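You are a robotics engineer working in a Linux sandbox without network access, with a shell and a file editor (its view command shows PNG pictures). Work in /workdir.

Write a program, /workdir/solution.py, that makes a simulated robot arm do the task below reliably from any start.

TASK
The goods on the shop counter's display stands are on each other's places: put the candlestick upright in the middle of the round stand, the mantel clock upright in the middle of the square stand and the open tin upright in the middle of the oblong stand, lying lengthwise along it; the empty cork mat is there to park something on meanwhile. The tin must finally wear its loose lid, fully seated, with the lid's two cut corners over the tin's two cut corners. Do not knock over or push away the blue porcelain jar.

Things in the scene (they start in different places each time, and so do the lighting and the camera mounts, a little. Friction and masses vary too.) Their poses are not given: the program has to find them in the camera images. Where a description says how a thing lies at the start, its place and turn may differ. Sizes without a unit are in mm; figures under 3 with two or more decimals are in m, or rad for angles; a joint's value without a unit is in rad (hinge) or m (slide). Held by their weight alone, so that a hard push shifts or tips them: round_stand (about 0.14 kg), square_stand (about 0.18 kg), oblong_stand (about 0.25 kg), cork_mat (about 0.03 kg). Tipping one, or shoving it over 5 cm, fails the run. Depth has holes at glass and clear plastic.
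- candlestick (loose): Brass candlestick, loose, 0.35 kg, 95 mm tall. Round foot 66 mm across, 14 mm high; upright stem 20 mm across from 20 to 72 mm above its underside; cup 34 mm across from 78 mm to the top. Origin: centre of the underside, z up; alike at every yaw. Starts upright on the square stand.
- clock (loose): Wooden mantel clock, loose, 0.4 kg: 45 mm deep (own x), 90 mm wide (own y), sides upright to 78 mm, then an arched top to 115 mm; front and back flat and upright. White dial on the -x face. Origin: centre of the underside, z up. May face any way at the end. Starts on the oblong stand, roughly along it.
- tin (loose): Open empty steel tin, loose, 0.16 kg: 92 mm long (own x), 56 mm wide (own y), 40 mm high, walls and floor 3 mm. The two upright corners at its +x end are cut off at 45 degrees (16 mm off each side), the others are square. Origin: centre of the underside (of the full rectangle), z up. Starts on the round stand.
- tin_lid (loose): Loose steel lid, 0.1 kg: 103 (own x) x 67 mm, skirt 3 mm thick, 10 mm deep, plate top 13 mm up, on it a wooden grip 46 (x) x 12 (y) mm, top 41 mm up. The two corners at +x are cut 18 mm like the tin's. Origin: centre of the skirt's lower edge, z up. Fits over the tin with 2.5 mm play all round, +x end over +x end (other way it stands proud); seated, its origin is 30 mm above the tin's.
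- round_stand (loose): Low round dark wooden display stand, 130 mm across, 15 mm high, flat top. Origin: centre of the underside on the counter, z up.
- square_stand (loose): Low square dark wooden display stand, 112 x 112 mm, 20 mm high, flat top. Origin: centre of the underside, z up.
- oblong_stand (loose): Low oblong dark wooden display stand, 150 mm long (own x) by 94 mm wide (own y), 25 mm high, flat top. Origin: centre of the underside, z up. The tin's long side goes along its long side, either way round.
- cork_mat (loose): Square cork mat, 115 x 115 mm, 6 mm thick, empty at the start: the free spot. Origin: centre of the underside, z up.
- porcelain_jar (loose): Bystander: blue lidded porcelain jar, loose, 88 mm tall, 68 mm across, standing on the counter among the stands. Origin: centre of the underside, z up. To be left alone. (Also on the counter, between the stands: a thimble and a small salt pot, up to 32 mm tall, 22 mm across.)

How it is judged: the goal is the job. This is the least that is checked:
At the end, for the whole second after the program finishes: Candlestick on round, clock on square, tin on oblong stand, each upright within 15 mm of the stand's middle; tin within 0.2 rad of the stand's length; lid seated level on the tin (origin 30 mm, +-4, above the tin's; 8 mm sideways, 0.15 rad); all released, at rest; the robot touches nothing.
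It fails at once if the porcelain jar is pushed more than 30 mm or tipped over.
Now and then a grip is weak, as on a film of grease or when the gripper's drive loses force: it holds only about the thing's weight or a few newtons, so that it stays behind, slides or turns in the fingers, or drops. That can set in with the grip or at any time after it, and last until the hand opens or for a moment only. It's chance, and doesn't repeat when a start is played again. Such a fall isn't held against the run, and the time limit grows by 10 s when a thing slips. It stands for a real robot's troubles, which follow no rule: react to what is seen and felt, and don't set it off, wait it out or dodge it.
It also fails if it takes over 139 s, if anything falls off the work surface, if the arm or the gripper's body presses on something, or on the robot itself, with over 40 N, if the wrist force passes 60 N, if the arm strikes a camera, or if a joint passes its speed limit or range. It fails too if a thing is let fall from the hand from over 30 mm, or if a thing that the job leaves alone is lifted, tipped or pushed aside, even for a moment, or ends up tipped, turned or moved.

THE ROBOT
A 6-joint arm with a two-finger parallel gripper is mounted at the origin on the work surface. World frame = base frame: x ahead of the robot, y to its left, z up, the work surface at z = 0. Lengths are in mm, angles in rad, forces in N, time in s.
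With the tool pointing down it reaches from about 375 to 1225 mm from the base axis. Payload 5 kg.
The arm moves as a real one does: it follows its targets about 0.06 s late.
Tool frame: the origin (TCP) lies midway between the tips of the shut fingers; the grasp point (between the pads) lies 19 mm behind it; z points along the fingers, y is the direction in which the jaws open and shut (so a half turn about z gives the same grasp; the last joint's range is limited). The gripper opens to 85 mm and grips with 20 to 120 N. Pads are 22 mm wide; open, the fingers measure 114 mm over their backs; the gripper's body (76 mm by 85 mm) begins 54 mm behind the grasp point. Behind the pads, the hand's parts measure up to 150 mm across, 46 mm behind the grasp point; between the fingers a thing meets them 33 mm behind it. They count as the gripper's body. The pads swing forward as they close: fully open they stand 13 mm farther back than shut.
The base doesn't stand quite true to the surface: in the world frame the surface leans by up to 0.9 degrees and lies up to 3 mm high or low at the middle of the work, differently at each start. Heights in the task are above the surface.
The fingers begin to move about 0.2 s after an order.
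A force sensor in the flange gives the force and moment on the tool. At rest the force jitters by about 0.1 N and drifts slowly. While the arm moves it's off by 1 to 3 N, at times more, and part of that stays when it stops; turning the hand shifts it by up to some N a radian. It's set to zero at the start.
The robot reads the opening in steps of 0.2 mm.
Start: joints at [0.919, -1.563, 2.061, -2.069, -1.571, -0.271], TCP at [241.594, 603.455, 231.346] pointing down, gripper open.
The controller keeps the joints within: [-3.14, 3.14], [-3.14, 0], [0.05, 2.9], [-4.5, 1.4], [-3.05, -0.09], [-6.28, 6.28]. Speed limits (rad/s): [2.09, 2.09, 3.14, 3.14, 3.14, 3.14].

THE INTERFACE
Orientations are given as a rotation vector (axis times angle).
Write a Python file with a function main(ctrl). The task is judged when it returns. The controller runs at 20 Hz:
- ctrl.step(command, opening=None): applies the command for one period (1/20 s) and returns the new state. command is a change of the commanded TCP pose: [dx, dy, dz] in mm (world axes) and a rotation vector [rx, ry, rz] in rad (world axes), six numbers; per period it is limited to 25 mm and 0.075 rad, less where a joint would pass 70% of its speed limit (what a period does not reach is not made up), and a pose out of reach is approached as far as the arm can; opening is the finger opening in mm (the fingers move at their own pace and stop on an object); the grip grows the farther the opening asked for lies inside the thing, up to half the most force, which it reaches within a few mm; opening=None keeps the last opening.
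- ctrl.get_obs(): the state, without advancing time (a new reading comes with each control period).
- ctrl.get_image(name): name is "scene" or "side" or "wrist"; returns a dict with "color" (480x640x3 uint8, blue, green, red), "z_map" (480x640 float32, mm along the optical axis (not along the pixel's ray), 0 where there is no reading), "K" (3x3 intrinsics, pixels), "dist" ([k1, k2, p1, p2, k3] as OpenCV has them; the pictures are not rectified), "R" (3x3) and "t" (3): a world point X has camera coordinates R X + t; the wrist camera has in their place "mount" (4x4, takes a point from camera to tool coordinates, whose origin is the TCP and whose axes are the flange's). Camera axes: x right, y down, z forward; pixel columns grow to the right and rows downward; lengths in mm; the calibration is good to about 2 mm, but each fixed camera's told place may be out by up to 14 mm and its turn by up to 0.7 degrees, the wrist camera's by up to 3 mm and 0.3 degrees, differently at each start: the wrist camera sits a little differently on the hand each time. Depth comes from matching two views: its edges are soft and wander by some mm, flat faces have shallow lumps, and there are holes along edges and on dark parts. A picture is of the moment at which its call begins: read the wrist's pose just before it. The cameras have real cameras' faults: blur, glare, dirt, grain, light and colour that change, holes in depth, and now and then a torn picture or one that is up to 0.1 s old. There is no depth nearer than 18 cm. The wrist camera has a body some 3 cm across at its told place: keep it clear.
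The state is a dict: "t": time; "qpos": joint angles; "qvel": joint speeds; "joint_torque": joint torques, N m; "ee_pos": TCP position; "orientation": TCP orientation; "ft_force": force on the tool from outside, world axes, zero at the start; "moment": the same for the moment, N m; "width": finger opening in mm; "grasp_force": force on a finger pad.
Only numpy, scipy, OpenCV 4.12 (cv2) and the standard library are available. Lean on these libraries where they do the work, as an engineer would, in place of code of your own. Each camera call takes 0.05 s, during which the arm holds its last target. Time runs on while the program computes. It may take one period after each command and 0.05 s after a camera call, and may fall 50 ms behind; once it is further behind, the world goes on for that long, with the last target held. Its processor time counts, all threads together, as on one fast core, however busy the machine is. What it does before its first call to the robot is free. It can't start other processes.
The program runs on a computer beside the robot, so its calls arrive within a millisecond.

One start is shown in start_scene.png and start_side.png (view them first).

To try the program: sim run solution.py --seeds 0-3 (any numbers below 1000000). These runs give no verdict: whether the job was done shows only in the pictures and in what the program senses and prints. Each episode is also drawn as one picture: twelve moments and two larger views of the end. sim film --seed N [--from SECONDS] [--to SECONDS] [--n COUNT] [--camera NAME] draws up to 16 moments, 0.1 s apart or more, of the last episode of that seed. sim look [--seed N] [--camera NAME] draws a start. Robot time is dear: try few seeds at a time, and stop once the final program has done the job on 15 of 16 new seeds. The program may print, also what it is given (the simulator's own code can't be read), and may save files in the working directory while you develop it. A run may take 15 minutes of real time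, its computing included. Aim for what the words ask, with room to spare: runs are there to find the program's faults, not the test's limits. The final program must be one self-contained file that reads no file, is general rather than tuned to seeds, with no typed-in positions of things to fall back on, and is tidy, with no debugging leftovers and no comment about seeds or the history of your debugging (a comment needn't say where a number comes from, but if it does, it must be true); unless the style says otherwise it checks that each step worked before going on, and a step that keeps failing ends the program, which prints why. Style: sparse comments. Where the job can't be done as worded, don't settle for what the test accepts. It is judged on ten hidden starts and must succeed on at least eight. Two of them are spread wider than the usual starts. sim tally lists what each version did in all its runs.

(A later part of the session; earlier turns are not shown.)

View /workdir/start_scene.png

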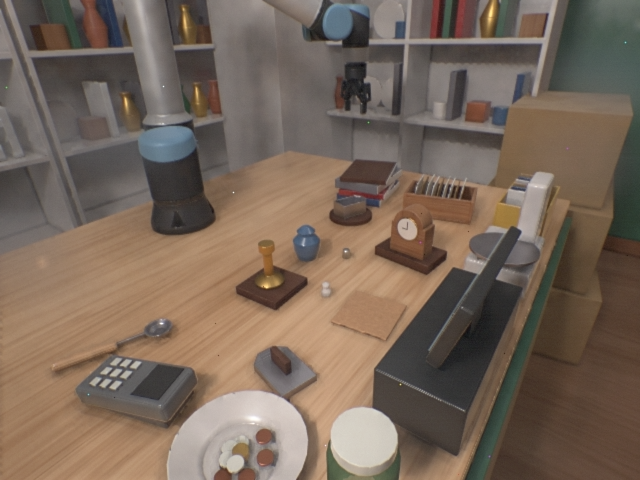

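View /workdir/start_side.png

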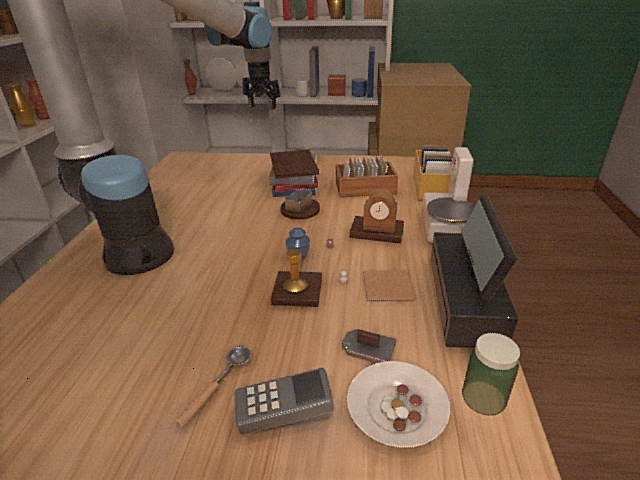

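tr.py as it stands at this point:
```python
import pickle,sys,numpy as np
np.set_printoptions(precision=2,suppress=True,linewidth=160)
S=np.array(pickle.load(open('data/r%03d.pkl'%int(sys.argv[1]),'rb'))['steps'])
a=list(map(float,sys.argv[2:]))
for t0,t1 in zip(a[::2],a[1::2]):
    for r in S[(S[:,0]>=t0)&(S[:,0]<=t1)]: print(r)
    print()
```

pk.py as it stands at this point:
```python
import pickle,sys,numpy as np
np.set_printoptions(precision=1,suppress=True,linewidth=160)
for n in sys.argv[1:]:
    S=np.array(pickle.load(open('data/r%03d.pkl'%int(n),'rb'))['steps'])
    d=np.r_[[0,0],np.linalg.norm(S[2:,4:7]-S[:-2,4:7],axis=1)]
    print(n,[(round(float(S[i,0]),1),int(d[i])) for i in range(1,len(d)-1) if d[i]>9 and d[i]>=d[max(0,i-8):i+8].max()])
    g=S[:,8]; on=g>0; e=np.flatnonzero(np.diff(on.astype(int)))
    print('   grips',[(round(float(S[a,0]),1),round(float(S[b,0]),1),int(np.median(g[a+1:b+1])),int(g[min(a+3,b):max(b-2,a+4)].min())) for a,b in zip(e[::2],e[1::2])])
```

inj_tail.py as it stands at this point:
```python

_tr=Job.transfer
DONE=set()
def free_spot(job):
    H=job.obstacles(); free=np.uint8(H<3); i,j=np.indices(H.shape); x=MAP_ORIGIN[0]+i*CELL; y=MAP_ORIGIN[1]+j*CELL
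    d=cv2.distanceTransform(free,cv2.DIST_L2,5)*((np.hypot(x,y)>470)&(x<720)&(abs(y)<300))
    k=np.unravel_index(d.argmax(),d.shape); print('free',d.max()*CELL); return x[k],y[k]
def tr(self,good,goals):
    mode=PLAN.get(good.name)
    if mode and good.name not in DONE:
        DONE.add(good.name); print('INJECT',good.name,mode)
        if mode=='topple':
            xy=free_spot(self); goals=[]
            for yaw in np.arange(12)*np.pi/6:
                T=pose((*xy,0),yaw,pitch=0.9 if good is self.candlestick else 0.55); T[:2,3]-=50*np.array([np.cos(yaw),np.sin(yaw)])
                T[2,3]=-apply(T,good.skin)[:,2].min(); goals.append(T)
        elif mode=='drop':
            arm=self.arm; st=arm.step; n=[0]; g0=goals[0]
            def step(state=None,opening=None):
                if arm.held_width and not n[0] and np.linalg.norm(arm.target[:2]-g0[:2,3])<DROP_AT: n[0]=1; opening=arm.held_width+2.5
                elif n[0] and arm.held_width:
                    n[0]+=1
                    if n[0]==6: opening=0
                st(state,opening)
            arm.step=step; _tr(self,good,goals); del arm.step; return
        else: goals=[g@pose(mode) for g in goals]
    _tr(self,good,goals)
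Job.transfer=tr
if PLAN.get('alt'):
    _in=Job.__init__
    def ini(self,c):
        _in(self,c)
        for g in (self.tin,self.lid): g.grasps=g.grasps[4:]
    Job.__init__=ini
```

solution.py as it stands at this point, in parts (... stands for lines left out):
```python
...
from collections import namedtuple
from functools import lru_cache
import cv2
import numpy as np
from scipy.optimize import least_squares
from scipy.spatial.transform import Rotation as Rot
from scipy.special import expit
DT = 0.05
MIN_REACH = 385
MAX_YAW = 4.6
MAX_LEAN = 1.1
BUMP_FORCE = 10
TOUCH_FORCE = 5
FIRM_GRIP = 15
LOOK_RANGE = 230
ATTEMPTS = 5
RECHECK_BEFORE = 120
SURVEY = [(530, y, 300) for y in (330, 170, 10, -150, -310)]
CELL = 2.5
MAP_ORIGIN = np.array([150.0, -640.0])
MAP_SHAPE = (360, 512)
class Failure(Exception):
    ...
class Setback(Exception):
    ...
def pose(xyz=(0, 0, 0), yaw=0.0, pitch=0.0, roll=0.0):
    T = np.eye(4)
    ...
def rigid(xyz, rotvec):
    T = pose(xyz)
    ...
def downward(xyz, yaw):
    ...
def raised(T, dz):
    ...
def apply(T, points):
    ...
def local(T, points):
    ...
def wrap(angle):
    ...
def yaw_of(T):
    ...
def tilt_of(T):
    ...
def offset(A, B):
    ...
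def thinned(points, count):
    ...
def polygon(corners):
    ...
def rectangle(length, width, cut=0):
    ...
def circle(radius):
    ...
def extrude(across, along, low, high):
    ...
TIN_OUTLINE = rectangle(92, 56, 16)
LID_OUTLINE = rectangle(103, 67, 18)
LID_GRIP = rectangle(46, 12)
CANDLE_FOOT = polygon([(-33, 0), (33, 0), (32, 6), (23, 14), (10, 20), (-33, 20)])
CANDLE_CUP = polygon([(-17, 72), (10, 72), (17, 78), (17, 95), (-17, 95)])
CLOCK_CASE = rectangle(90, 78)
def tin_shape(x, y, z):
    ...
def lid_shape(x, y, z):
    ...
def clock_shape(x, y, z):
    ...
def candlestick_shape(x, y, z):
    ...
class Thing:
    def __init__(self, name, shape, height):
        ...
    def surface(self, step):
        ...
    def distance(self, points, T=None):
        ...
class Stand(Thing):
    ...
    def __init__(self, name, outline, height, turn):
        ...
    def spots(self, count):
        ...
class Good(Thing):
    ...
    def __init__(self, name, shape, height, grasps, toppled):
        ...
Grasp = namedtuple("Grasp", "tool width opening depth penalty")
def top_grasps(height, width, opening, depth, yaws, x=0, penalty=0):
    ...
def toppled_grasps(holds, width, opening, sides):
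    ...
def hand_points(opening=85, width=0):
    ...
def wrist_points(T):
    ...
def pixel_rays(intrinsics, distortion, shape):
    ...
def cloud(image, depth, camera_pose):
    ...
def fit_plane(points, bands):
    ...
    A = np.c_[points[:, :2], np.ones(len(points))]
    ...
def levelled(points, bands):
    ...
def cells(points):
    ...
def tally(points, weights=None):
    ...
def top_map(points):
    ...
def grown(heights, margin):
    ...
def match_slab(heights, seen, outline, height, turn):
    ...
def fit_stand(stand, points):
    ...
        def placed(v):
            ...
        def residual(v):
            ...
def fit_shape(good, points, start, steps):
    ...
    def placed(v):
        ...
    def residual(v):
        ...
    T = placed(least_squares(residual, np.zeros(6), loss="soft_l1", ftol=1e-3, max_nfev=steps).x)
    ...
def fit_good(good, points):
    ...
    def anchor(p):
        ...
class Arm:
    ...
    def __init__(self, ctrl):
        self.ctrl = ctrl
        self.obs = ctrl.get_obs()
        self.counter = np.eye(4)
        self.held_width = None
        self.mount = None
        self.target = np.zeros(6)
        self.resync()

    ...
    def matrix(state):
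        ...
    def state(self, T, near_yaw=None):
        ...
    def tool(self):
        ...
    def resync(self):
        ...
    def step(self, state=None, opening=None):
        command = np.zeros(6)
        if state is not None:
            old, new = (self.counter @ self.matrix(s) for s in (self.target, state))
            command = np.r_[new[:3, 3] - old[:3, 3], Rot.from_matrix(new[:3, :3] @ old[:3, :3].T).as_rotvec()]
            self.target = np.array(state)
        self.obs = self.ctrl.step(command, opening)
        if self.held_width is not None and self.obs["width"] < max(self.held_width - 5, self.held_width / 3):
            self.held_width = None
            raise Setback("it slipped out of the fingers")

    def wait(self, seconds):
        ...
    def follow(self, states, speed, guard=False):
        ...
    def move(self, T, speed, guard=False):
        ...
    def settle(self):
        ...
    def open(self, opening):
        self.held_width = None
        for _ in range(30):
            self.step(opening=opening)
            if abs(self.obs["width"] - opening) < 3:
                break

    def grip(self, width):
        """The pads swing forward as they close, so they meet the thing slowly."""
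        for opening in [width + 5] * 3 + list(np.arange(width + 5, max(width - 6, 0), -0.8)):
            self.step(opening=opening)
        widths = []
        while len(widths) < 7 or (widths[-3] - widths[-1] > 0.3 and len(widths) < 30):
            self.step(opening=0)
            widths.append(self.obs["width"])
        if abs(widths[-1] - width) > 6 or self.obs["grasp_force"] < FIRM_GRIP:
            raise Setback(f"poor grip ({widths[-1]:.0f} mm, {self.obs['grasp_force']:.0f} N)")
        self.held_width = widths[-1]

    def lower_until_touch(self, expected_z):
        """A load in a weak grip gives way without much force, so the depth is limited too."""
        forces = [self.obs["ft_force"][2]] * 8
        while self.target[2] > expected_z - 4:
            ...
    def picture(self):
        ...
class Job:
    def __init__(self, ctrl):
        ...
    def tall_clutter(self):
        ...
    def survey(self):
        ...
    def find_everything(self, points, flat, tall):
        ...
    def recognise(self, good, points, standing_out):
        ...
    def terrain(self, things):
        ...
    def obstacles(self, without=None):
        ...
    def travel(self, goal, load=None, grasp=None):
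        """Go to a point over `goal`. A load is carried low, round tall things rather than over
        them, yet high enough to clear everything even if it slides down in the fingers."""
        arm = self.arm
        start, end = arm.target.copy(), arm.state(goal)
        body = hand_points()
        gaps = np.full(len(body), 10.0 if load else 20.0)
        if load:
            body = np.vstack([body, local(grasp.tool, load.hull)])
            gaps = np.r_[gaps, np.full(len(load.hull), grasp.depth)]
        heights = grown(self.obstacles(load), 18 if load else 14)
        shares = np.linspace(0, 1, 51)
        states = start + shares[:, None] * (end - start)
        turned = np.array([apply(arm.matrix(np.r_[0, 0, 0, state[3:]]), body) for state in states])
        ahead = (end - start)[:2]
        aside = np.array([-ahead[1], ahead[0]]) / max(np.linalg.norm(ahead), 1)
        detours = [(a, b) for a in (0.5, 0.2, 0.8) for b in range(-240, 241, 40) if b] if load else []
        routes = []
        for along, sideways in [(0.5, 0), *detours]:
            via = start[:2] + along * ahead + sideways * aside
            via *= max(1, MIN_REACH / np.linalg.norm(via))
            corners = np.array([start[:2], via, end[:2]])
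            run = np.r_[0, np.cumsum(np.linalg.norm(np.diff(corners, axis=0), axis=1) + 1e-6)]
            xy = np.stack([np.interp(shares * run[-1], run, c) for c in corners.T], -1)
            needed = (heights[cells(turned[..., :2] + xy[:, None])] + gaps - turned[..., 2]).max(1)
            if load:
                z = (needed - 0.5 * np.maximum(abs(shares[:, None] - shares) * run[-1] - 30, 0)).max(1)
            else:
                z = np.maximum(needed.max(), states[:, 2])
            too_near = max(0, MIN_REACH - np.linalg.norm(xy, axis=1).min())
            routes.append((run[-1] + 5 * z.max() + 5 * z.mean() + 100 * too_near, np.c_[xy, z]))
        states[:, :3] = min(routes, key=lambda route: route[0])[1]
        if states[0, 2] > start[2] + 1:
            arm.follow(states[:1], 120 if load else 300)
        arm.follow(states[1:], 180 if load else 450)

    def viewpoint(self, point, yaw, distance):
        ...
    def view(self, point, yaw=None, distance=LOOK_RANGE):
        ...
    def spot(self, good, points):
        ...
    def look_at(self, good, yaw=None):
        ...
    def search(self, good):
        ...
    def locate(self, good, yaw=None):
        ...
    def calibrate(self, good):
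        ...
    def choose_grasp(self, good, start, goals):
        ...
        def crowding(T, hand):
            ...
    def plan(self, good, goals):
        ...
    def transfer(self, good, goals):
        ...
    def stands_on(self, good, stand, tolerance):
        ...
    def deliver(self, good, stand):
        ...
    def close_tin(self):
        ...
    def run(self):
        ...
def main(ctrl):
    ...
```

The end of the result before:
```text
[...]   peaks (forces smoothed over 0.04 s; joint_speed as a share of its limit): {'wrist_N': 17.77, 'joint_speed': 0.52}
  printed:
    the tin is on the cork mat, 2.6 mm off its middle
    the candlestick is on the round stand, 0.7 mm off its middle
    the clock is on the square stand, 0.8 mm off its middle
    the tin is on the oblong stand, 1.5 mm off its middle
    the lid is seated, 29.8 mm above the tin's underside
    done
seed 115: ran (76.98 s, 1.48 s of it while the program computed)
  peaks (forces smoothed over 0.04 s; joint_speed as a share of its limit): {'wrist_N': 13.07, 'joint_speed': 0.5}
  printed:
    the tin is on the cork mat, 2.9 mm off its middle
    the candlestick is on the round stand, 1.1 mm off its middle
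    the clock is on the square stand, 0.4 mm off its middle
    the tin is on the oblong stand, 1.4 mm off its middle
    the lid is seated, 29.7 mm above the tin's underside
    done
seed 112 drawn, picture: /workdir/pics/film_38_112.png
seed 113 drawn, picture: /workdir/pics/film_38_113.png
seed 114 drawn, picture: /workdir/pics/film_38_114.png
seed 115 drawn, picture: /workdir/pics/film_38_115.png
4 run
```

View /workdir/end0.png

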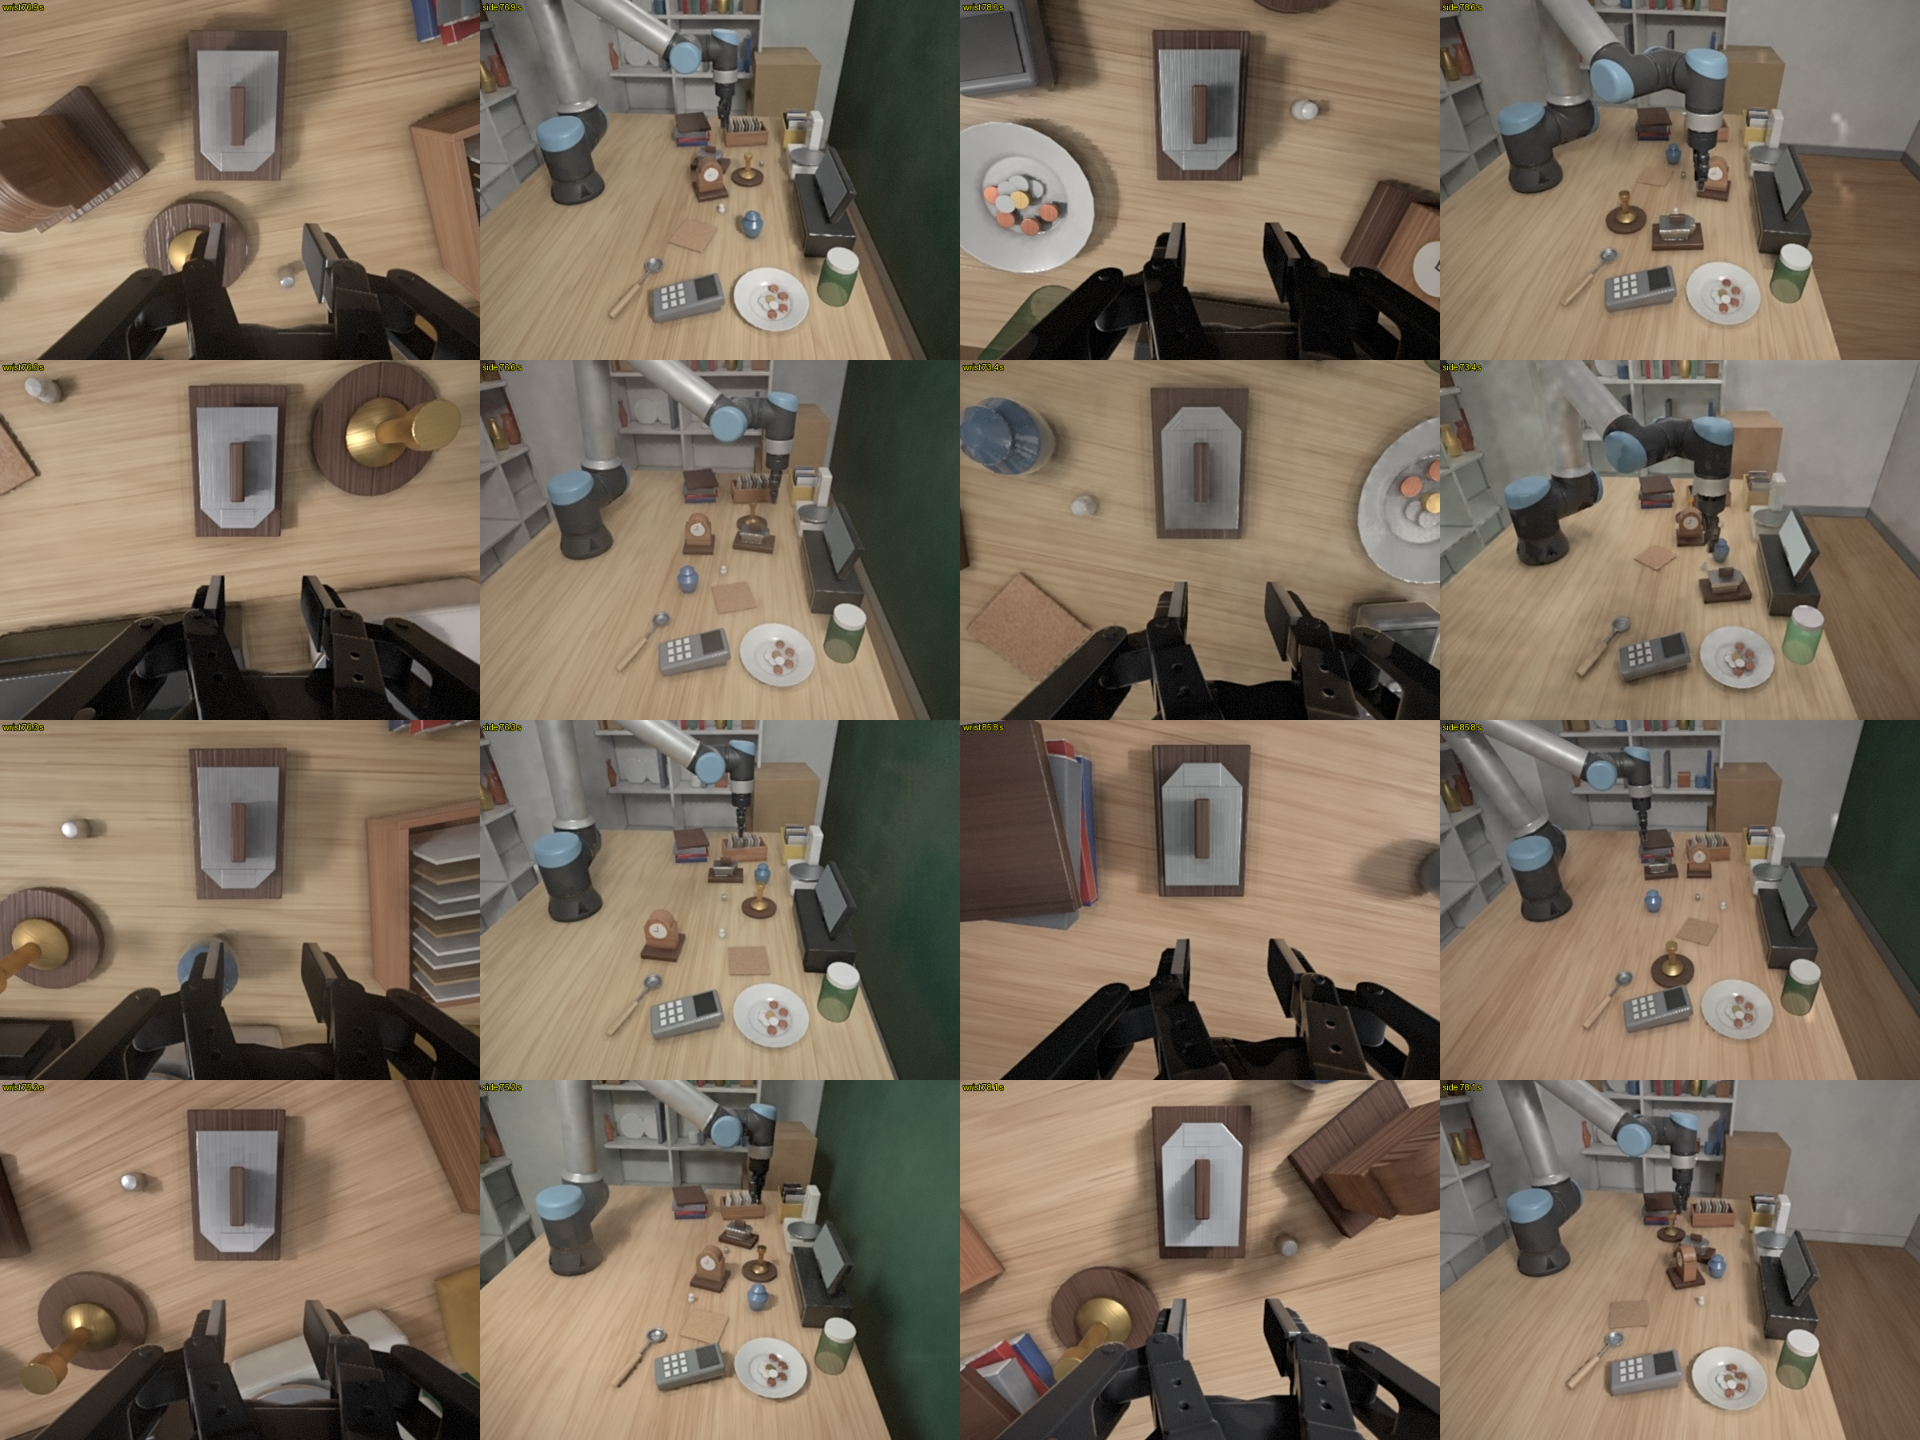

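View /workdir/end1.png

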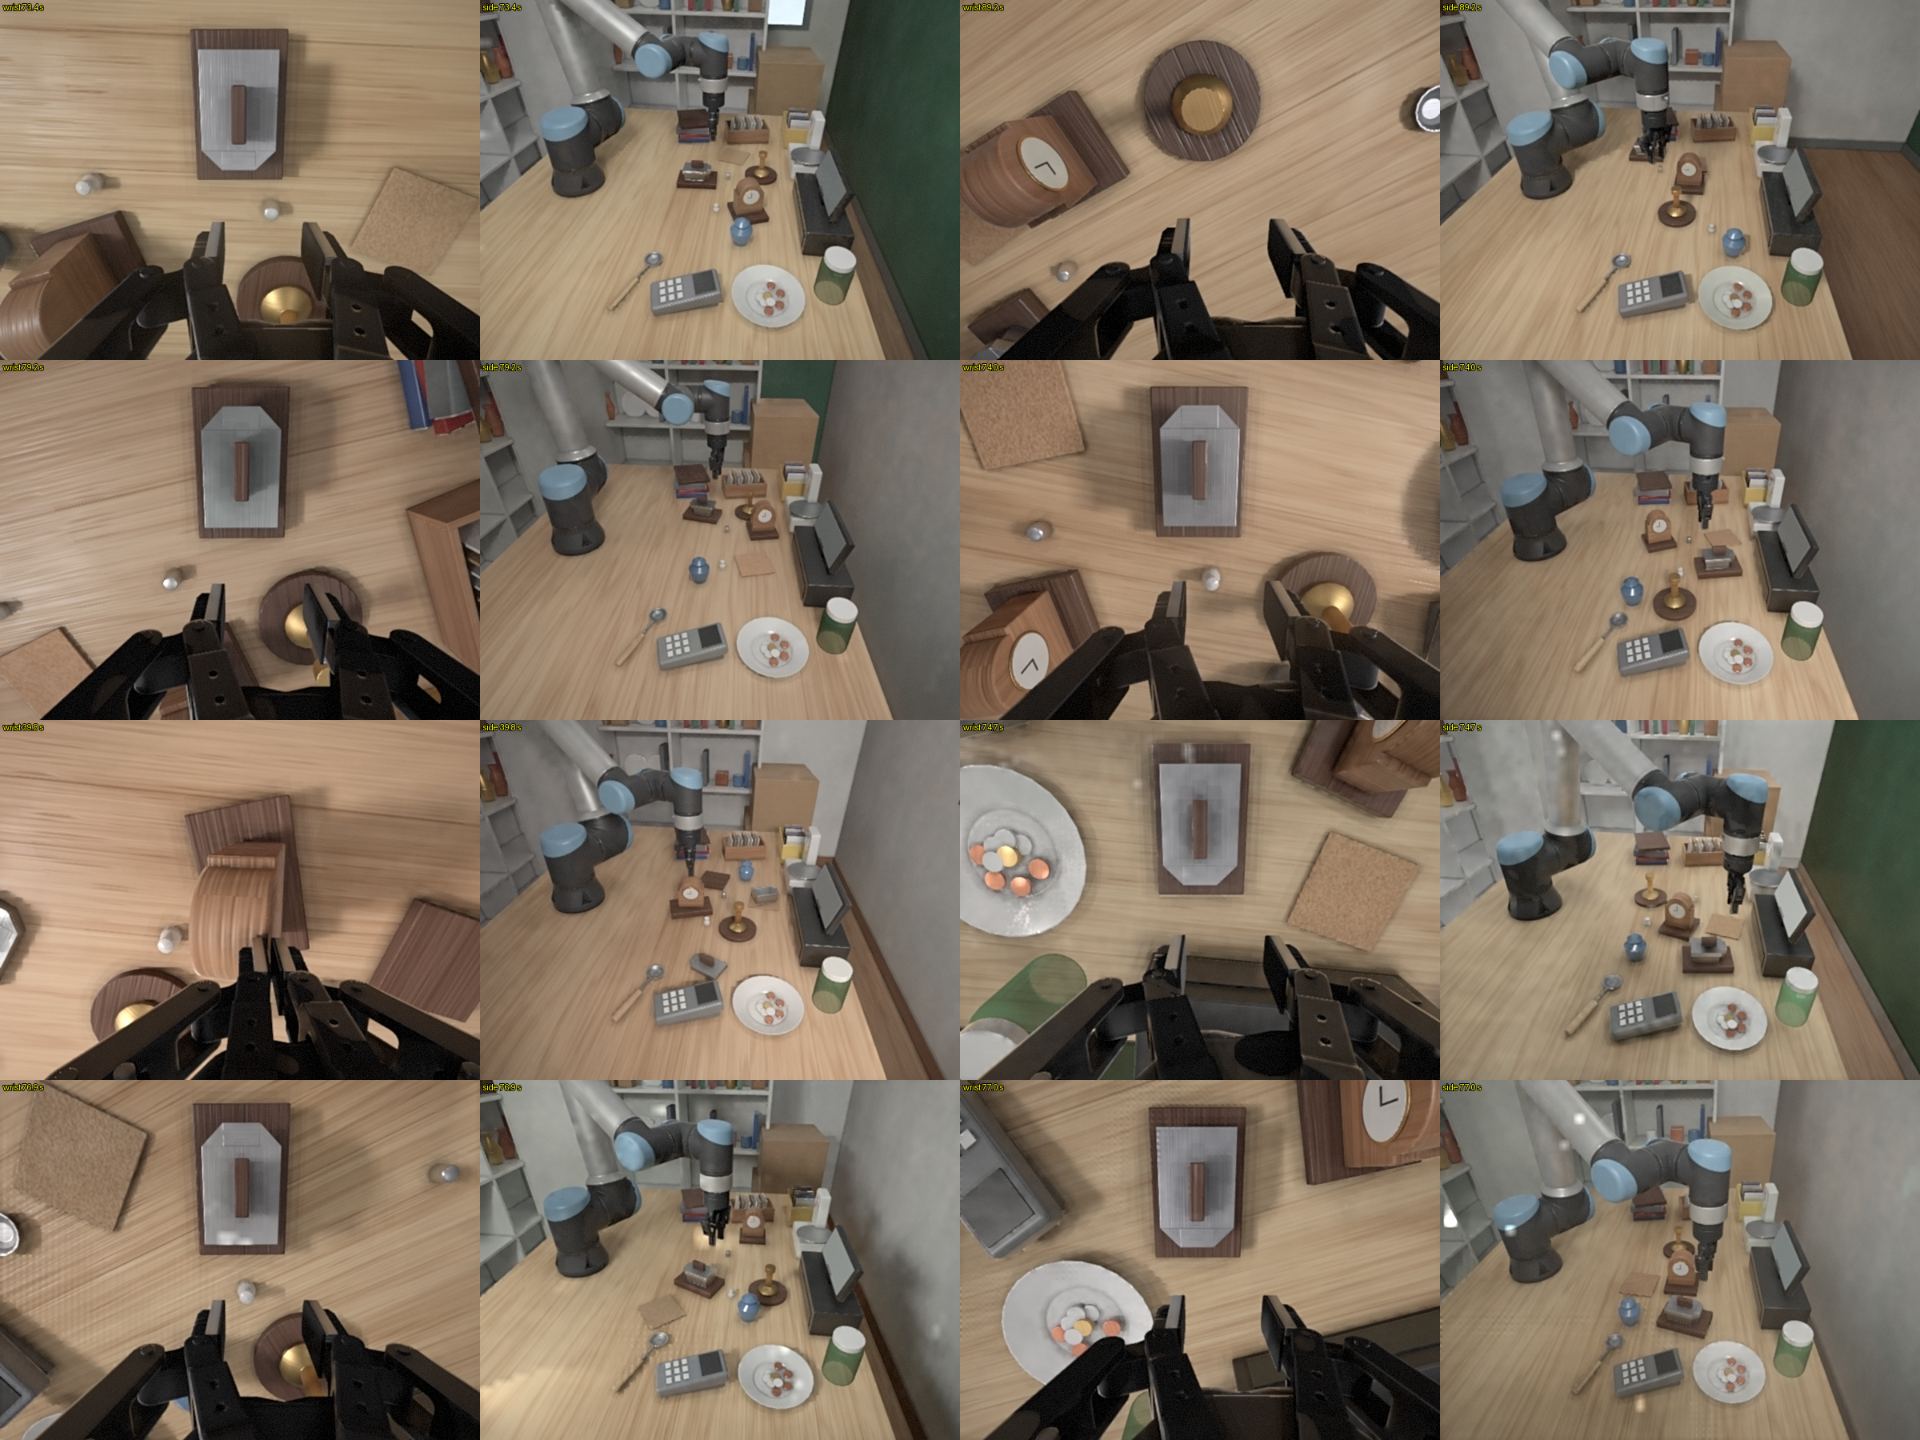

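```bash
cd /workdir; sim film --seed 112 --from 38.7 --to 39.83 --n 8 --camera wrist; python3 tr.py 5 14.9 15.65 37.8 38.5| cut -c1-75
```

```text
picture: /workdir/pics/part_1_112.png
[ 14.9  553.21 113.08  23.16   3.55  -1.08   0.05  58.68   0.    -0.08  -0.
[ 14.95 553.22 113.06  23.15   3.63  -1.16   0.04  57.78   0.    -0.1   -0.
[ 15.   553.19 113.07  23.14   3.52  -1.22   0.27  57.06   0.    -0.08  -0.
[ 15.05 553.22 113.07  23.16   3.37  -1.55   0.57  56.16   0.21  -0.22  -0.
[ 15.1  553.34 113.05  23.25   3.14  -1.06   1.36  55.8   18.94  -0.09  -0.
[ 15.15 553.45 113.05  23.35   3.02  -1.44   3.98  55.44  44.21  -0.09  -0.
[ 15.2  553.54 113.04  23.42   3.    -1.33   5.77  55.08  63.22  -0.04  -0.
[ 15.25 553.54 113.04  23.43   2.37  -1.22   5.91  55.08  63.23   0.03   0.
[ 15.3  553.54 113.05  23.43   2.54  -1.3    5.99  55.08  63.23   0.05   0.
[ 15.35 553.54 113.05  23.43   2.62  -1.17   5.86  55.08  63.22   0.05   0.
[ 15.4  553.53 113.05  23.41   2.71  -1.22   5.91  55.08  63.23   0.04   0.
[ 15.45 553.53 113.05  23.42   2.74  -1.18   5.81  55.08  63.22   0.04   0.
[ 15.5  553.52 113.06  23.41   2.61  -1.29   6.02  55.08  63.23   0.04   0.
[ 15.55 553.54 113.04  23.42   2.77  -1.12   5.92  55.08  63.22   0.04   0.
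[ 15.6  553.42 113.05  23.53   3.52  -0.77  -2.33  55.08  63.49  -0.11  -0.
[ 15.65 553.1  113.04  24.13   3.56  -1.47  -2.48  55.08  63.54  -0.1   -0.

[ 37.81 432.64 250.82 101.62   4.06  -2.25   0.42  46.8    0.    -0.17  -0.
[ 37.86 432.66 250.81 101.63   4.16  -2.33   0.31  46.08   0.    -0.18  -0.
[ 37.91 432.67 250.84 101.64   3.88  -1.45   1.15  45.18   0.46   0.08  -0.
[ 37.96 432.78 250.86 101.75   3.65  -1.89   2.42  44.82  20.56  -0.18  -0.
[ 38.01 432.85 250.87 101.83   3.29  -2.01   4.77  44.46  47.79  -0.2    0.
[ 38.06 432.88 250.87 101.85   3.33  -1.61   5.37  44.46  60.48  -0.2    0.
[ 38.11 432.87 250.86 101.83   3.5   -1.83   4.86  44.46  60.5   -0.22   0.
[ 38.16 432.88 250.86 101.85   3.25  -1.81   4.97  44.46  60.5   -0.2    0.
[ 38.21 432.86 250.86 101.84   3.59  -2.07   4.78  44.46  60.5   -0.21   0.
[ 38.26 432.88 250.88 101.86   3.46  -1.81   4.8   44.46  60.5   -0.23   0.
[ 38.31 432.87 250.87 101.84   3.39  -1.83   4.74  44.46  60.5   -0.21   0.
[ 38.36 432.87 250.86 101.84   3.53  -1.83   4.81  44.46  60.5   -0.22   0.
[ 38.41 432.87 250.87 101.85   3.44  -1.75   4.91  44.46  60.5   -0.22   0.
[ 38.46 432.76 250.84 101.95   4.93  -2.47  -3.88  44.46  61.5   -0.2   -0.
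```

View /workdir/pics/part_1_112.png

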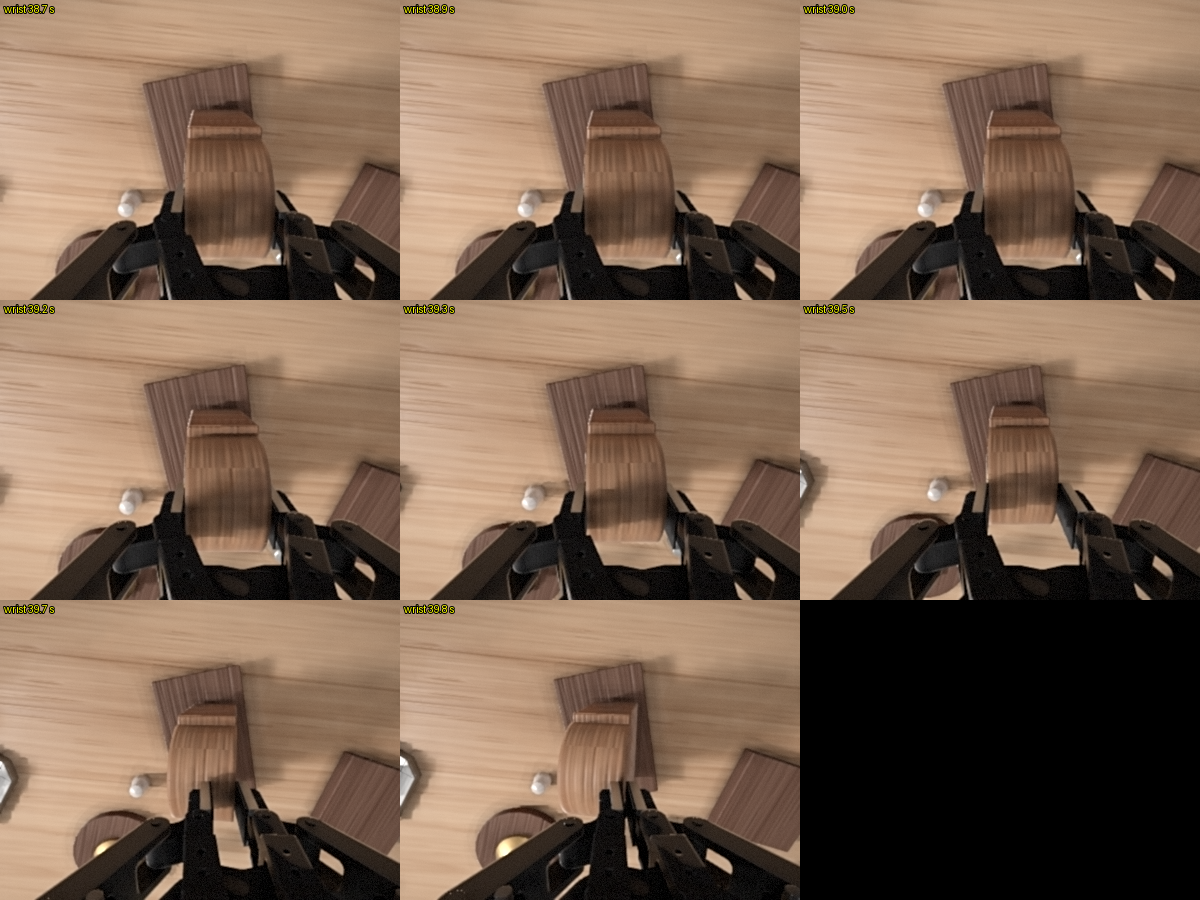

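```bash
cd /workdir; python3 - <<'E'
s=open('solution.py').read()
def between(a,b,new):
    global s
    i=s.index(a); j=s.index(b,i) if b else len(s); s=s[:i]+new+s[j:]
def rep(a,b):
    global s
    assert a in s,a; s=s.replace(a,b)
between("    def grip(self","        if abs(widths[-1] - width)",'''    def grip(self, width):
        """The pads swing forward as they close, so they meet the thing slowly, and are asked
        to close only a little farther in case it slips out."""
        squeeze = max(width - 10, 0)
        for opening in [width + 5] * 3 + list(np.arange(width + 5, squeeze, -0.8)):
            self.step(opening=opening)
        widths = []
        while len(widths) < 4 or (widths[-3] - widths[-1] > 0.3 and len(widths) < 30):
            self.step(opening=squeeze)
            widths.append(self.obs["width"])
''')
rep('''            self.held_width = None
            raise Setback("it slipped''','''            wider, self.held_width = self.held_width + 10, None
            self.step(self.target + [0, 0, 4, 0, 0, 0], wider)
            raise Setback("it slipped''')
rep("np.full(len(load.hull), grasp.depth)]","np.full(len(load.hull), grasp.depth + 12)]")
rep('''            arm.follow(states[:1], 120 if load else 300)
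''','''            arm.follow(states[:1], 120 if load else 300)
            if load:
                arm.wait(0.15)  # a load that stayed behind shows before the hand moves sideways
''')
open('solution.py','w').write(s)
s=open('inj_tail.py').read()
s=s.replace("        elif mode=='drop':","""        elif mode=='stay':
            arm=self.arm; st=arm.step; z0=[]
            def step(state=None,opening=None):
                if arm.held_width:
                    if not z0: z0.append(arm.target[2]); [st(None,arm.held_width+1.8) for _ in range(6)]
                    if arm.target[2]>z0[0]+good.grasps[0].depth-22 and len(z0)==1: z0.append(0); opening=good.grasps[0].width+0.2
                    elif arm.target[2]>z0[0]+good.grasps[0].depth-12: opening=good.grasps[0].width-10
                st(state,opening)
            arm.step=step; _tr(self,good,goals); del arm.step; return
        elif mode=='drop':""")
open('inj_tail.py','w').write(s)
E
. ./inj.sh; inj 112 "{'clock':'stay','candlestick':'stay','tin':'stay','lid':'stay'}" | grep -v ' fit '; python3 pk.py $(ls data | grep -c '^r' | awk '{print $1-1}')
```

```text
seed 112: ran (103.46 s, 1.96 s of it while the program computed)
  peaks (forces smoothed over 0.04 s; joint_speed as a share of its limit): {'wrist_N': 10.1, 'joint_speed': 0.53}
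  printed:
    INJECT tin stay
       15.2 grip [ 613.8 -125.3   23.2] 55.1 mm 63 N
    tin: it slipped out of the fingers
       21.2 grip [ 613.8 -125.3   23.1] 55.1 mm 63 N
       27.1 touch at [716.2  68.7  14.7] yaw -2.789 dz 0.7
    the tin is on the cork mat, 3.1 mm off its middle
    INJECT candlestick stay
       33.8 grip [508.7 178.6  84.2] 32.0 mm 59 N
    candlestick: it slipped out of the fingers
       39.9 grip [509.3 178.5  84.2] 32.0 mm 59 N
       46.3 touch at [ 613.8 -124.7   79.4] yaw 3.141 dz 0.4
    the candlestick is on the round stand, 0.9 mm off its middle
    INJECT clock stay
       52.6 grip [438.9 -16.6 100.2] 44.5 mm 60 N
    clock: it slipped out of the fingers
       58.6 grip [439.3 -16.3 100.2] 44.5 mm 60 N
       65.2 touch at [503.4 188.7  96. ] yaw 2.935 dz 1.0
    the clock is on the square stand, 1.7 mm off its middle
       72.1 grip [716.4  69.1  14.1] 55.1 mm 63 N
       78.6 touch at [436.7 -24.5  33.3] yaw -2.847 dz 0.3
    the tin is on the oblong stand, 0.3 mm off its middle
    INJECT lid stay
       86.4 grip [ 529.2 -305.5   19.1] 10.8 mm 59 N
    lid: it slipped out of the fingers
       92.4 grip [ 528.7 -305.7   19.1] 10.8 mm 59 N
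       97.9 touch at [436.7 -24.5  74.3] yaw -2.857 dz 0.3
    the lid is seated, 29.9 mm above the tin's underside
    the clock is on the square stand, 1.7 mm off its middle
    the candlestick is on the round stand, 1.1 mm off its middle
    done
    data/r015.pkl t 102.0083
seed 112 drawn, picture: /workdir/pics/film_39_112.png
1 run
15 [(27.1, 9), (34.1, 9), (40.0, 12), (58.8, 10), (72.2, 10), (78.5, 13), (97.9, 12)]
   grips [(14.6, 15.4, 63, 42), (20.6, 27.4, 63, 42), (33.2, 34.5, 36, 0), (39.3, 46.5, 59, 37), (52.0, 52.8, 60, 46), (58.0, 65.4, 61, 23), (71.5, 78.8, 63, 43), (85.8, 86.6, 58, 32), (91.7, 98.1, 58, 14)]
```

```bash
cd /workdir; for r in 200-203 204-207; do sim run solution.py --seeds $r | grep -v -e drawn -e printed -e 'cork mat'; done
```

```text
seed 200: ran (85.03 s, 1.63 s of it while the program computed)
  peaks (forces smoothed over 0.04 s; joint_speed as a share of its limit): {'wrist_N': 9.72, 'joint_speed': 0.48}
    candlestick: it slipped out of the fingers
    the candlestick is on the round stand, 0.3 mm off its middle
    the clock is on the square stand, 1.0 mm off its middle
    the tin is on the oblong stand, 0.9 mm off its middle
    the lid is seated, 30.0 mm above the tin's underside
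    done
seed 201: ran (78.98 s, 1.83 s of it while the program computed)
  peaks (forces smoothed over 0.04 s; joint_speed as a share of its limit): {'wrist_N': 10.38, 'joint_speed': 0.47}
    the candlestick is on the round stand, 0.3 mm off its middle
    the clock is on the square stand, 1.7 mm off its middle
    the tin is on the oblong stand, 0.4 mm off its middle
    the lid is seated, 29.9 mm above the tin's underside
    done
seed 202: ran (85.1 s, 1.8 s of it while the program computed)
  peaks (forces smoothed over 0.04 s; joint_speed as a share of its limit): {'wrist_N': 13.89, 'joint_speed': 0.48}
    the candlestick is on the round stand, 0.4 mm off its middle
    clock: poor grip (45 mm, 10 N)
    the clock is on the square stand, 0.8 mm off its middle
    the tin is on the oblong stand, 0.8 mm off its middle
    the lid is seated, 30.0 mm above the tin's underside
    the clock is on the square stand, 0.8 mm off its middle
    the candlestick is on the round stand, 0.5 mm off its middle
    done
seed 203: ran (75.22 s, 1.82 s of it while the program computed)
  peaks (forces smoothed over 0.04 s; joint_speed as a share of its limit): {'wrist_N': 9.35, 'joint_speed': 0.47}
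    the candlestick is on the round stand, 0.1 mm off its middle
    the clock is on the square stand, 1.4 mm off its middle
    the tin is on the oblong stand, 0.4 mm off its middle
    the lid is seated, 30.0 mm above the tin's underside
    done
4 run
seed 204: ran (77.73 s, 1.58 s of it while the program computed)
  peaks (forces smoothed over 0.04 s; joint_speed as a share of its limit): {'wrist_N': 10.39, 'joint_speed': 0.59}
    the candlestick is on the round stand, 1.8 mm off its middle
    the clock is on the square stand, 1.6 mm off its middle
    the tin is on the oblong stand, 0.4 mm off its middle
    the lid is seated, 30.1 mm above the tin's underside
    done
seed 205: ran (80.73 s, 1.53 s of it while the program computed)
  peaks (forces smoothed over 0.04 s; joint_speed as a share of its limit): {'wrist_N': 12.47, 'joint_speed': 0.54}
    the candlestick is on the round stand, 0.9 mm off its middle
    the clock is on the square stand, 0.2 mm off its middle
    the tin is on the oblong stand, 0.8 mm off its middle
    the lid is seated, 29.8 mm above the tin's underside
    done
seed 206: ran (78.37 s, 1.52 s of it while the program computed)
  peaks (forces smoothed over 0.04 s; joint_speed as a share of its limit): {'wrist_N': 26.41, 'joint_speed': 0.47}
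    the candlestick is on the round stand, 1.1 mm off its middle
    the clock is on the square stand, 0.9 mm off its middle
    the tin is on the oblong stand, 1.0 mm off its middle
    the lid is seated, 30.0 mm above the tin's underside
    done
seed 207: ran (77.88 s, 1.48 s of it while the program computed)
  peaks (forces smoothed over 0.04 s; joint_speed as a share of its limit): {'wrist_N': 10.08, 'joint_speed': 0.54}
    the candlestick is on the round stand, 0.3 mm off its middle
    the clock is on the square stand, 1.2 mm off its middle
    the tin is on the oblong stand, 0.8 mm off its middle
    the lid is seated, 29.9 mm above the tin's underside
    done
4 run
```

```bash
cd /workdir; for r in 208-211 212-215; do sim run solution.py --seeds $r | grep -v -e drawn -e printed -e 'cork mat'; done; python3 - <<'E'
import cv2,glob,numpy as np
ims=[cv2.resize(cv2.imread(glob.glob(f'pics/film_*_{s}.png')[0])[675:,600:],(480,360)) for s in range(200,216)]
cv2.imwrite('end0.png',np.vstack([np.hstack(ims[i:i+4]) for i in range(0,16,4)]))
E
sim tally
```

View /workdir/end0.png

```text
seed 208: ran (79.25 s, 1.95 s of it while the program computed)
  peaks (forces smoothed over 0.04 s; joint_speed as a share of its limit): {'wrist_N': 10.35, 'joint_speed': 0.47}
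    the candlestick is on the round stand, 0.3 mm off its middle
    the clock is on the square stand, 0.2 mm off its middle
    the tin is on the oblong stand, 1.4 mm off its middle
    the lid is seated, 29.8 mm above the tin's underside
    done
seed 209: ran (78.59 s, 1.44 s of it while the program computed)
  peaks (forces smoothed over 0.04 s; joint_speed as a share of its limit): {'wrist_N': 11.58, 'joint_speed': 0.47}
    the candlestick is on the round stand, 1.7 mm off its middle
    the clock is on the square stand, 0.4 mm off its middle
    the tin is on the oblong stand, 0.7 mm off its middle
    the lid is seated, 30.0 mm above the tin's underside
    done
seed 210: ran (80.02 s, 1.52 s of it while the program computed)
  peaks (forces smoothed over 0.04 s; joint_speed as a share of its limit): {'wrist_N': 18.9, 'joint_speed': 0.5}
    the candlestick is on the round stand, 0.7 mm off its middle
    the clock is on the square stand, 1.3 mm off its middle
    the tin is on the oblong stand, 0.8 mm off its middle
    the lid is seated, 29.8 mm above the tin's underside
    done
seed 211: ran (76.66 s, 1.56 s of it while the program computed)
  peaks (forces smoothed over 0.04 s; joint_speed as a share of its limit): {'wrist_N': 9.16, 'joint_speed': 0.48}
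    the candlestick is on the round stand, 0.3 mm off its middle
    the clock is on the square stand, 0.3 mm off its middle
    the tin is on the oblong stand, 0.5 mm off its middle
    the lid is seated, 30.0 mm above the tin's underside
    done
4 run
seed 212: ran (78.47 s, 1.62 s of it while the program computed)
  peaks (forces smoothed over 0.04 s; joint_speed as a share of its limit): {'wrist_N': 17.64, 'joint_speed': 0.57}
    the candlestick is on the round stand, 0.8 mm off its middle
    the clock is on the square stand, 0.5 mm off its middle
    the tin is on the oblong stand, 1.3 mm off its middle
    the lid is seated, 29.8 mm above the tin's underside
    done
seed 213: ran (80.22 s, 1.97 s of it while the program computed)
  peaks (forces smoothed over 0.04 s; joint_speed as a share of its limit): {'wrist_N': 8.25, 'joint_speed': 0.57}
    the candlestick is on the round stand, 0.7 mm off its middle
    the clock is on the square stand, 0.6 mm off its middle
    the tin is on the oblong stand, 0.9 mm off its middle
    the lid is seated, 29.7 mm above the tin's underside
    done
seed 214: ran (79.13 s, 1.63 s of it while the program computed)
  peaks (forces smoothed over 0.04 s; joint_speed as a share of its limit): {'wrist_N': 7.19, 'joint_speed': 0.49}
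    the candlestick is on the round stand, 0.4 mm off its middle
    the clock is on the square stand, 1.5 mm off its middle
    the tin is on the oblong stand, 1.3 mm off its middle
    the lid is seated, 29.8 mm above the tin's underside
    done
seed 215: ran (75.39 s, 1.64 s of it while the program computed)
  peaks (forces smoothed over 0.04 s; joint_speed as a share of its limit): {'wrist_N': 7.76, 'joint_speed': 0.46}
    the candlestick is on the round stand, 0.3 mm off its middle
    the clock is on the square stand, 0.8 mm off its middle
    the tin is on the oblong stand, 1.2 mm off its middle
    the lid is seated, 30.0 mm above the tin's underside
    done
4 run
versions 1-2: 7 runs
version 3, dbg.py: 1 runs, on seeds 0; peak wrist force 13 N, highest fall 0 mm, largest shift of a thing to be left alone 0 mm
version 4, dbg.py: 4 runs, on seeds 1-4; peak wrist force 27 N, highest fall 0 mm, largest shift of a thing to be left alone 0 mm
version 5, dbg.py: 4 runs, on seeds 5-8; peak wrist force 18 N, highest fall 0 mm, largest shift of a thing to be left alone 0 mm
version 6, inj5.py: 1 runs, on seeds 5; peak wrist force 8 N, highest fall 0 mm, largest shift of a thing to be left alone 0 mm
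version 7, inj6.py: 1 runs, on seeds 6; peak wrist force 15 N, highest fall 17 mm, largest shift of a thing to be left alone 2 mm
version 8, inj5.py: 1 runs, on seeds 5; peak wrist force 10 N, highest fall 1 mm, largest shift of a thing to be left alone 0 mm
version 9, inj6.py: 1 runs, on seeds 6; peak wrist force 26 N, highest fall 0 mm, largest shift of a thing to be left alone 0 mm
version 10, inj7.py: 1 runs, on seeds 7; peak wrist force 8 N, highest fall 20 mm, largest shift of a thing to be left alone 0 mm
version 11, inj8.py: 1 runs, on seeds 8; peak wrist force 8 N, highest fall 22 mm, largest shift of a thing to be left alone 0 mm
version 12, solution.py: 16 runs, on seeds 100-115; peak wrist force 62 N, highest fall 8 mm, largest shift of a thing to be left alone 0 mm
version 13, inj112.py: 1 runs, on seeds 112; peak wrist force 10 N, highest fall 0 mm, largest shift of a thing to be left alone 0 mm
version 14, solution.py as it stands: 16 runs, on seeds 200-215; peak wrist force 26 N, highest fall 1 mm, largest shift of a thing to be left alone 0 mm
```

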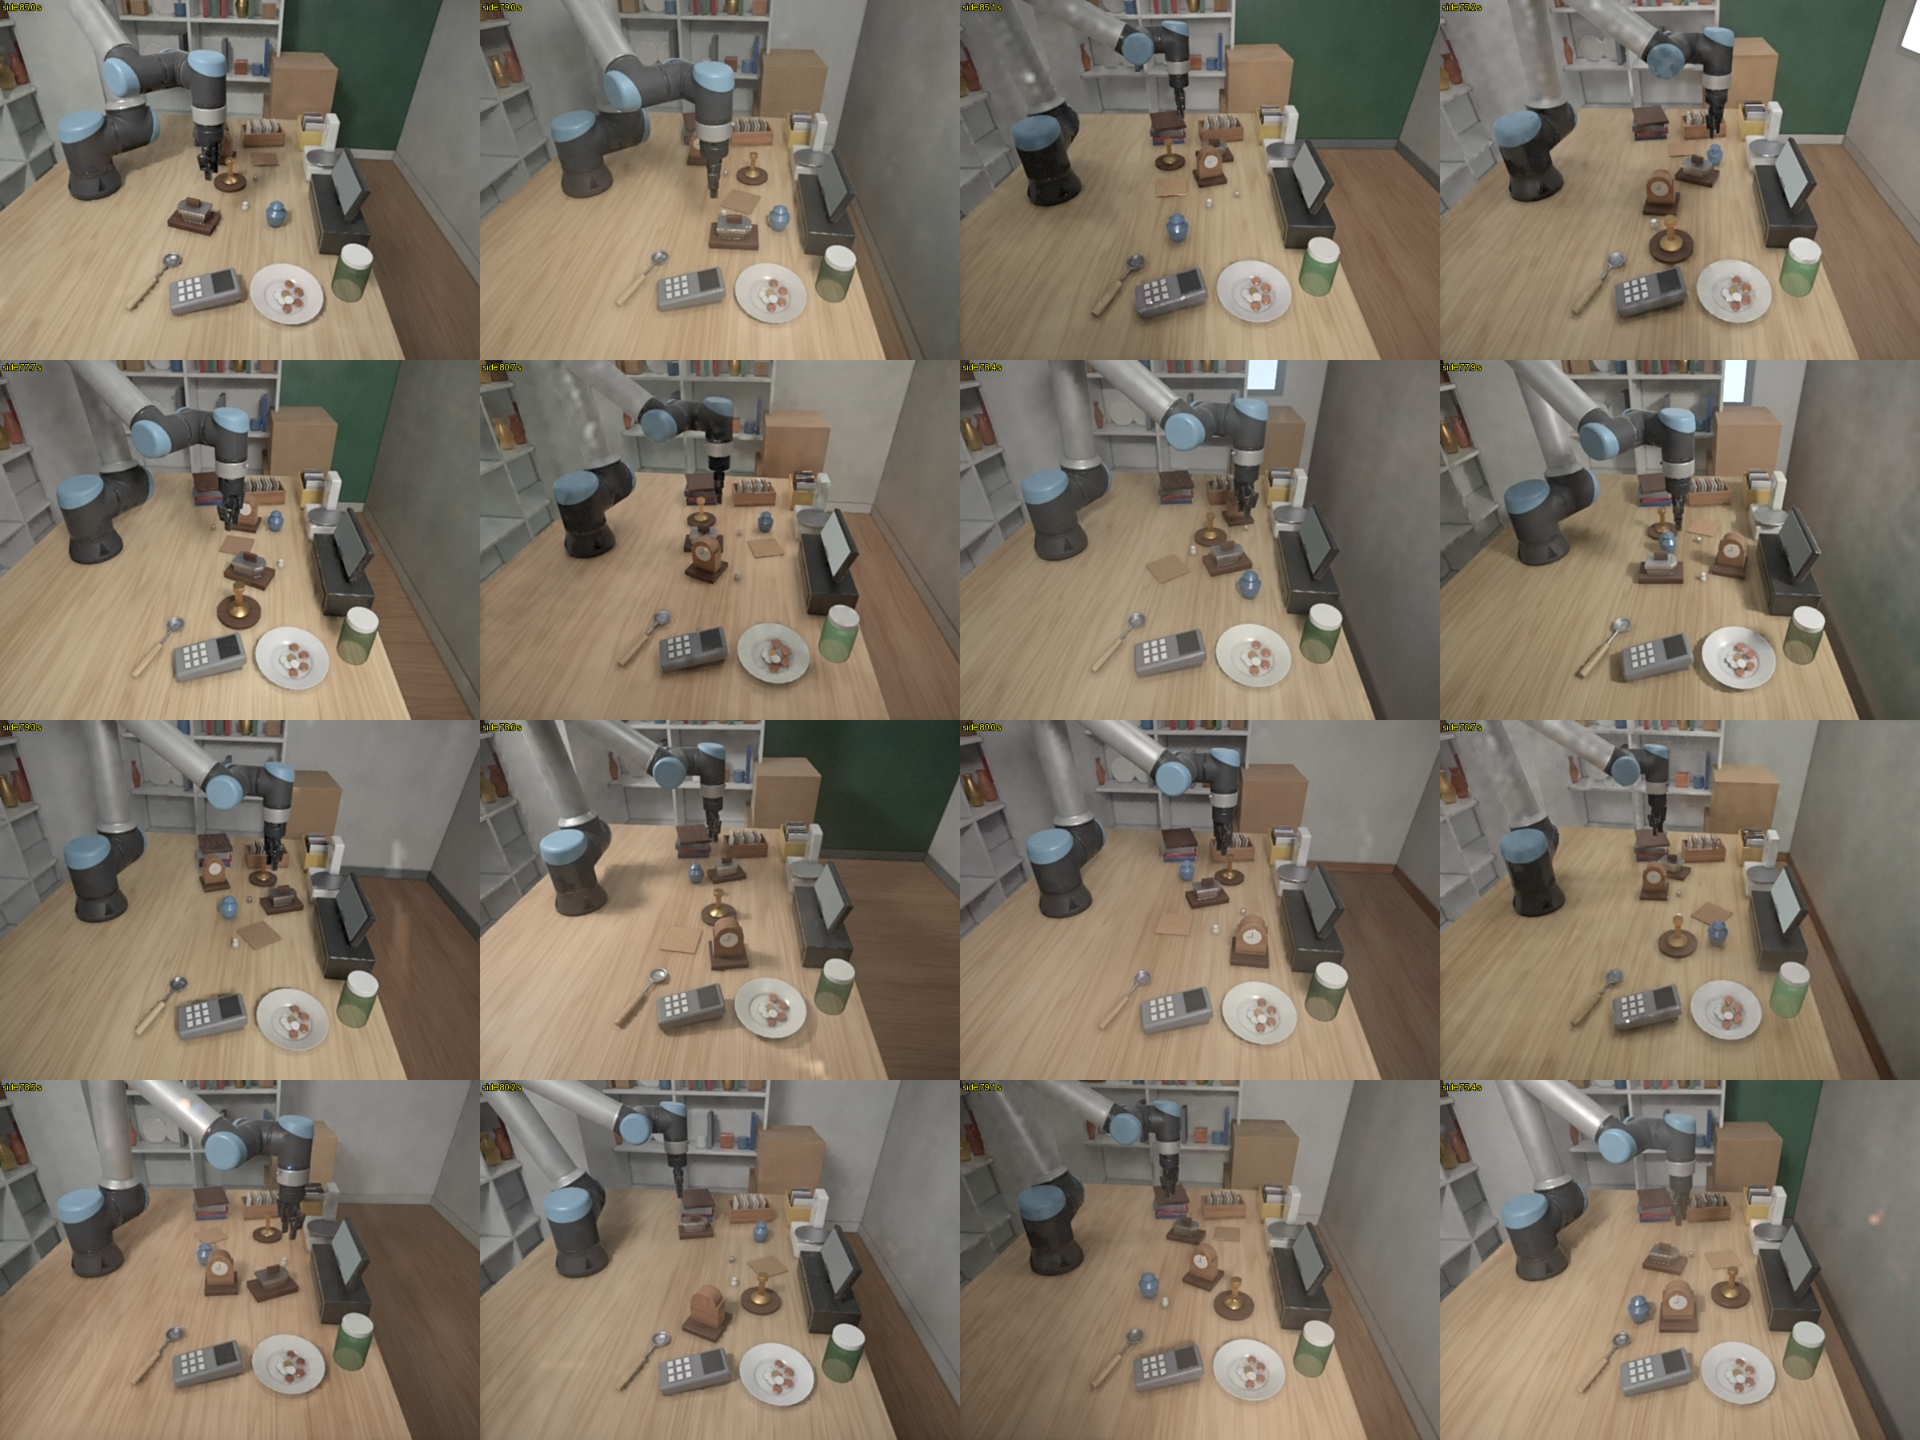

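```bash
cd /workdir; mkdir -p dev; mv data *.sh *.txt m*.png end*.png $(ls *.py | grep -v '^solution.py$') dev/; rm -rf __pycache__; ls; grep -n -i -E 'seed|pickle|open\(.*["'"'"']|debug' solution.py; wc -l solution.py; sim tally | tail -1
```

```text
dev
pics
solution.py
start_scene.png
start_side.png
807 solution.py
version 14, solution.py as it stands: 16 runs, on seeds 200-215; peak wrist force 26 N, highest fall 1 mm, largest shift of a thing to be left alone 0 mm
```

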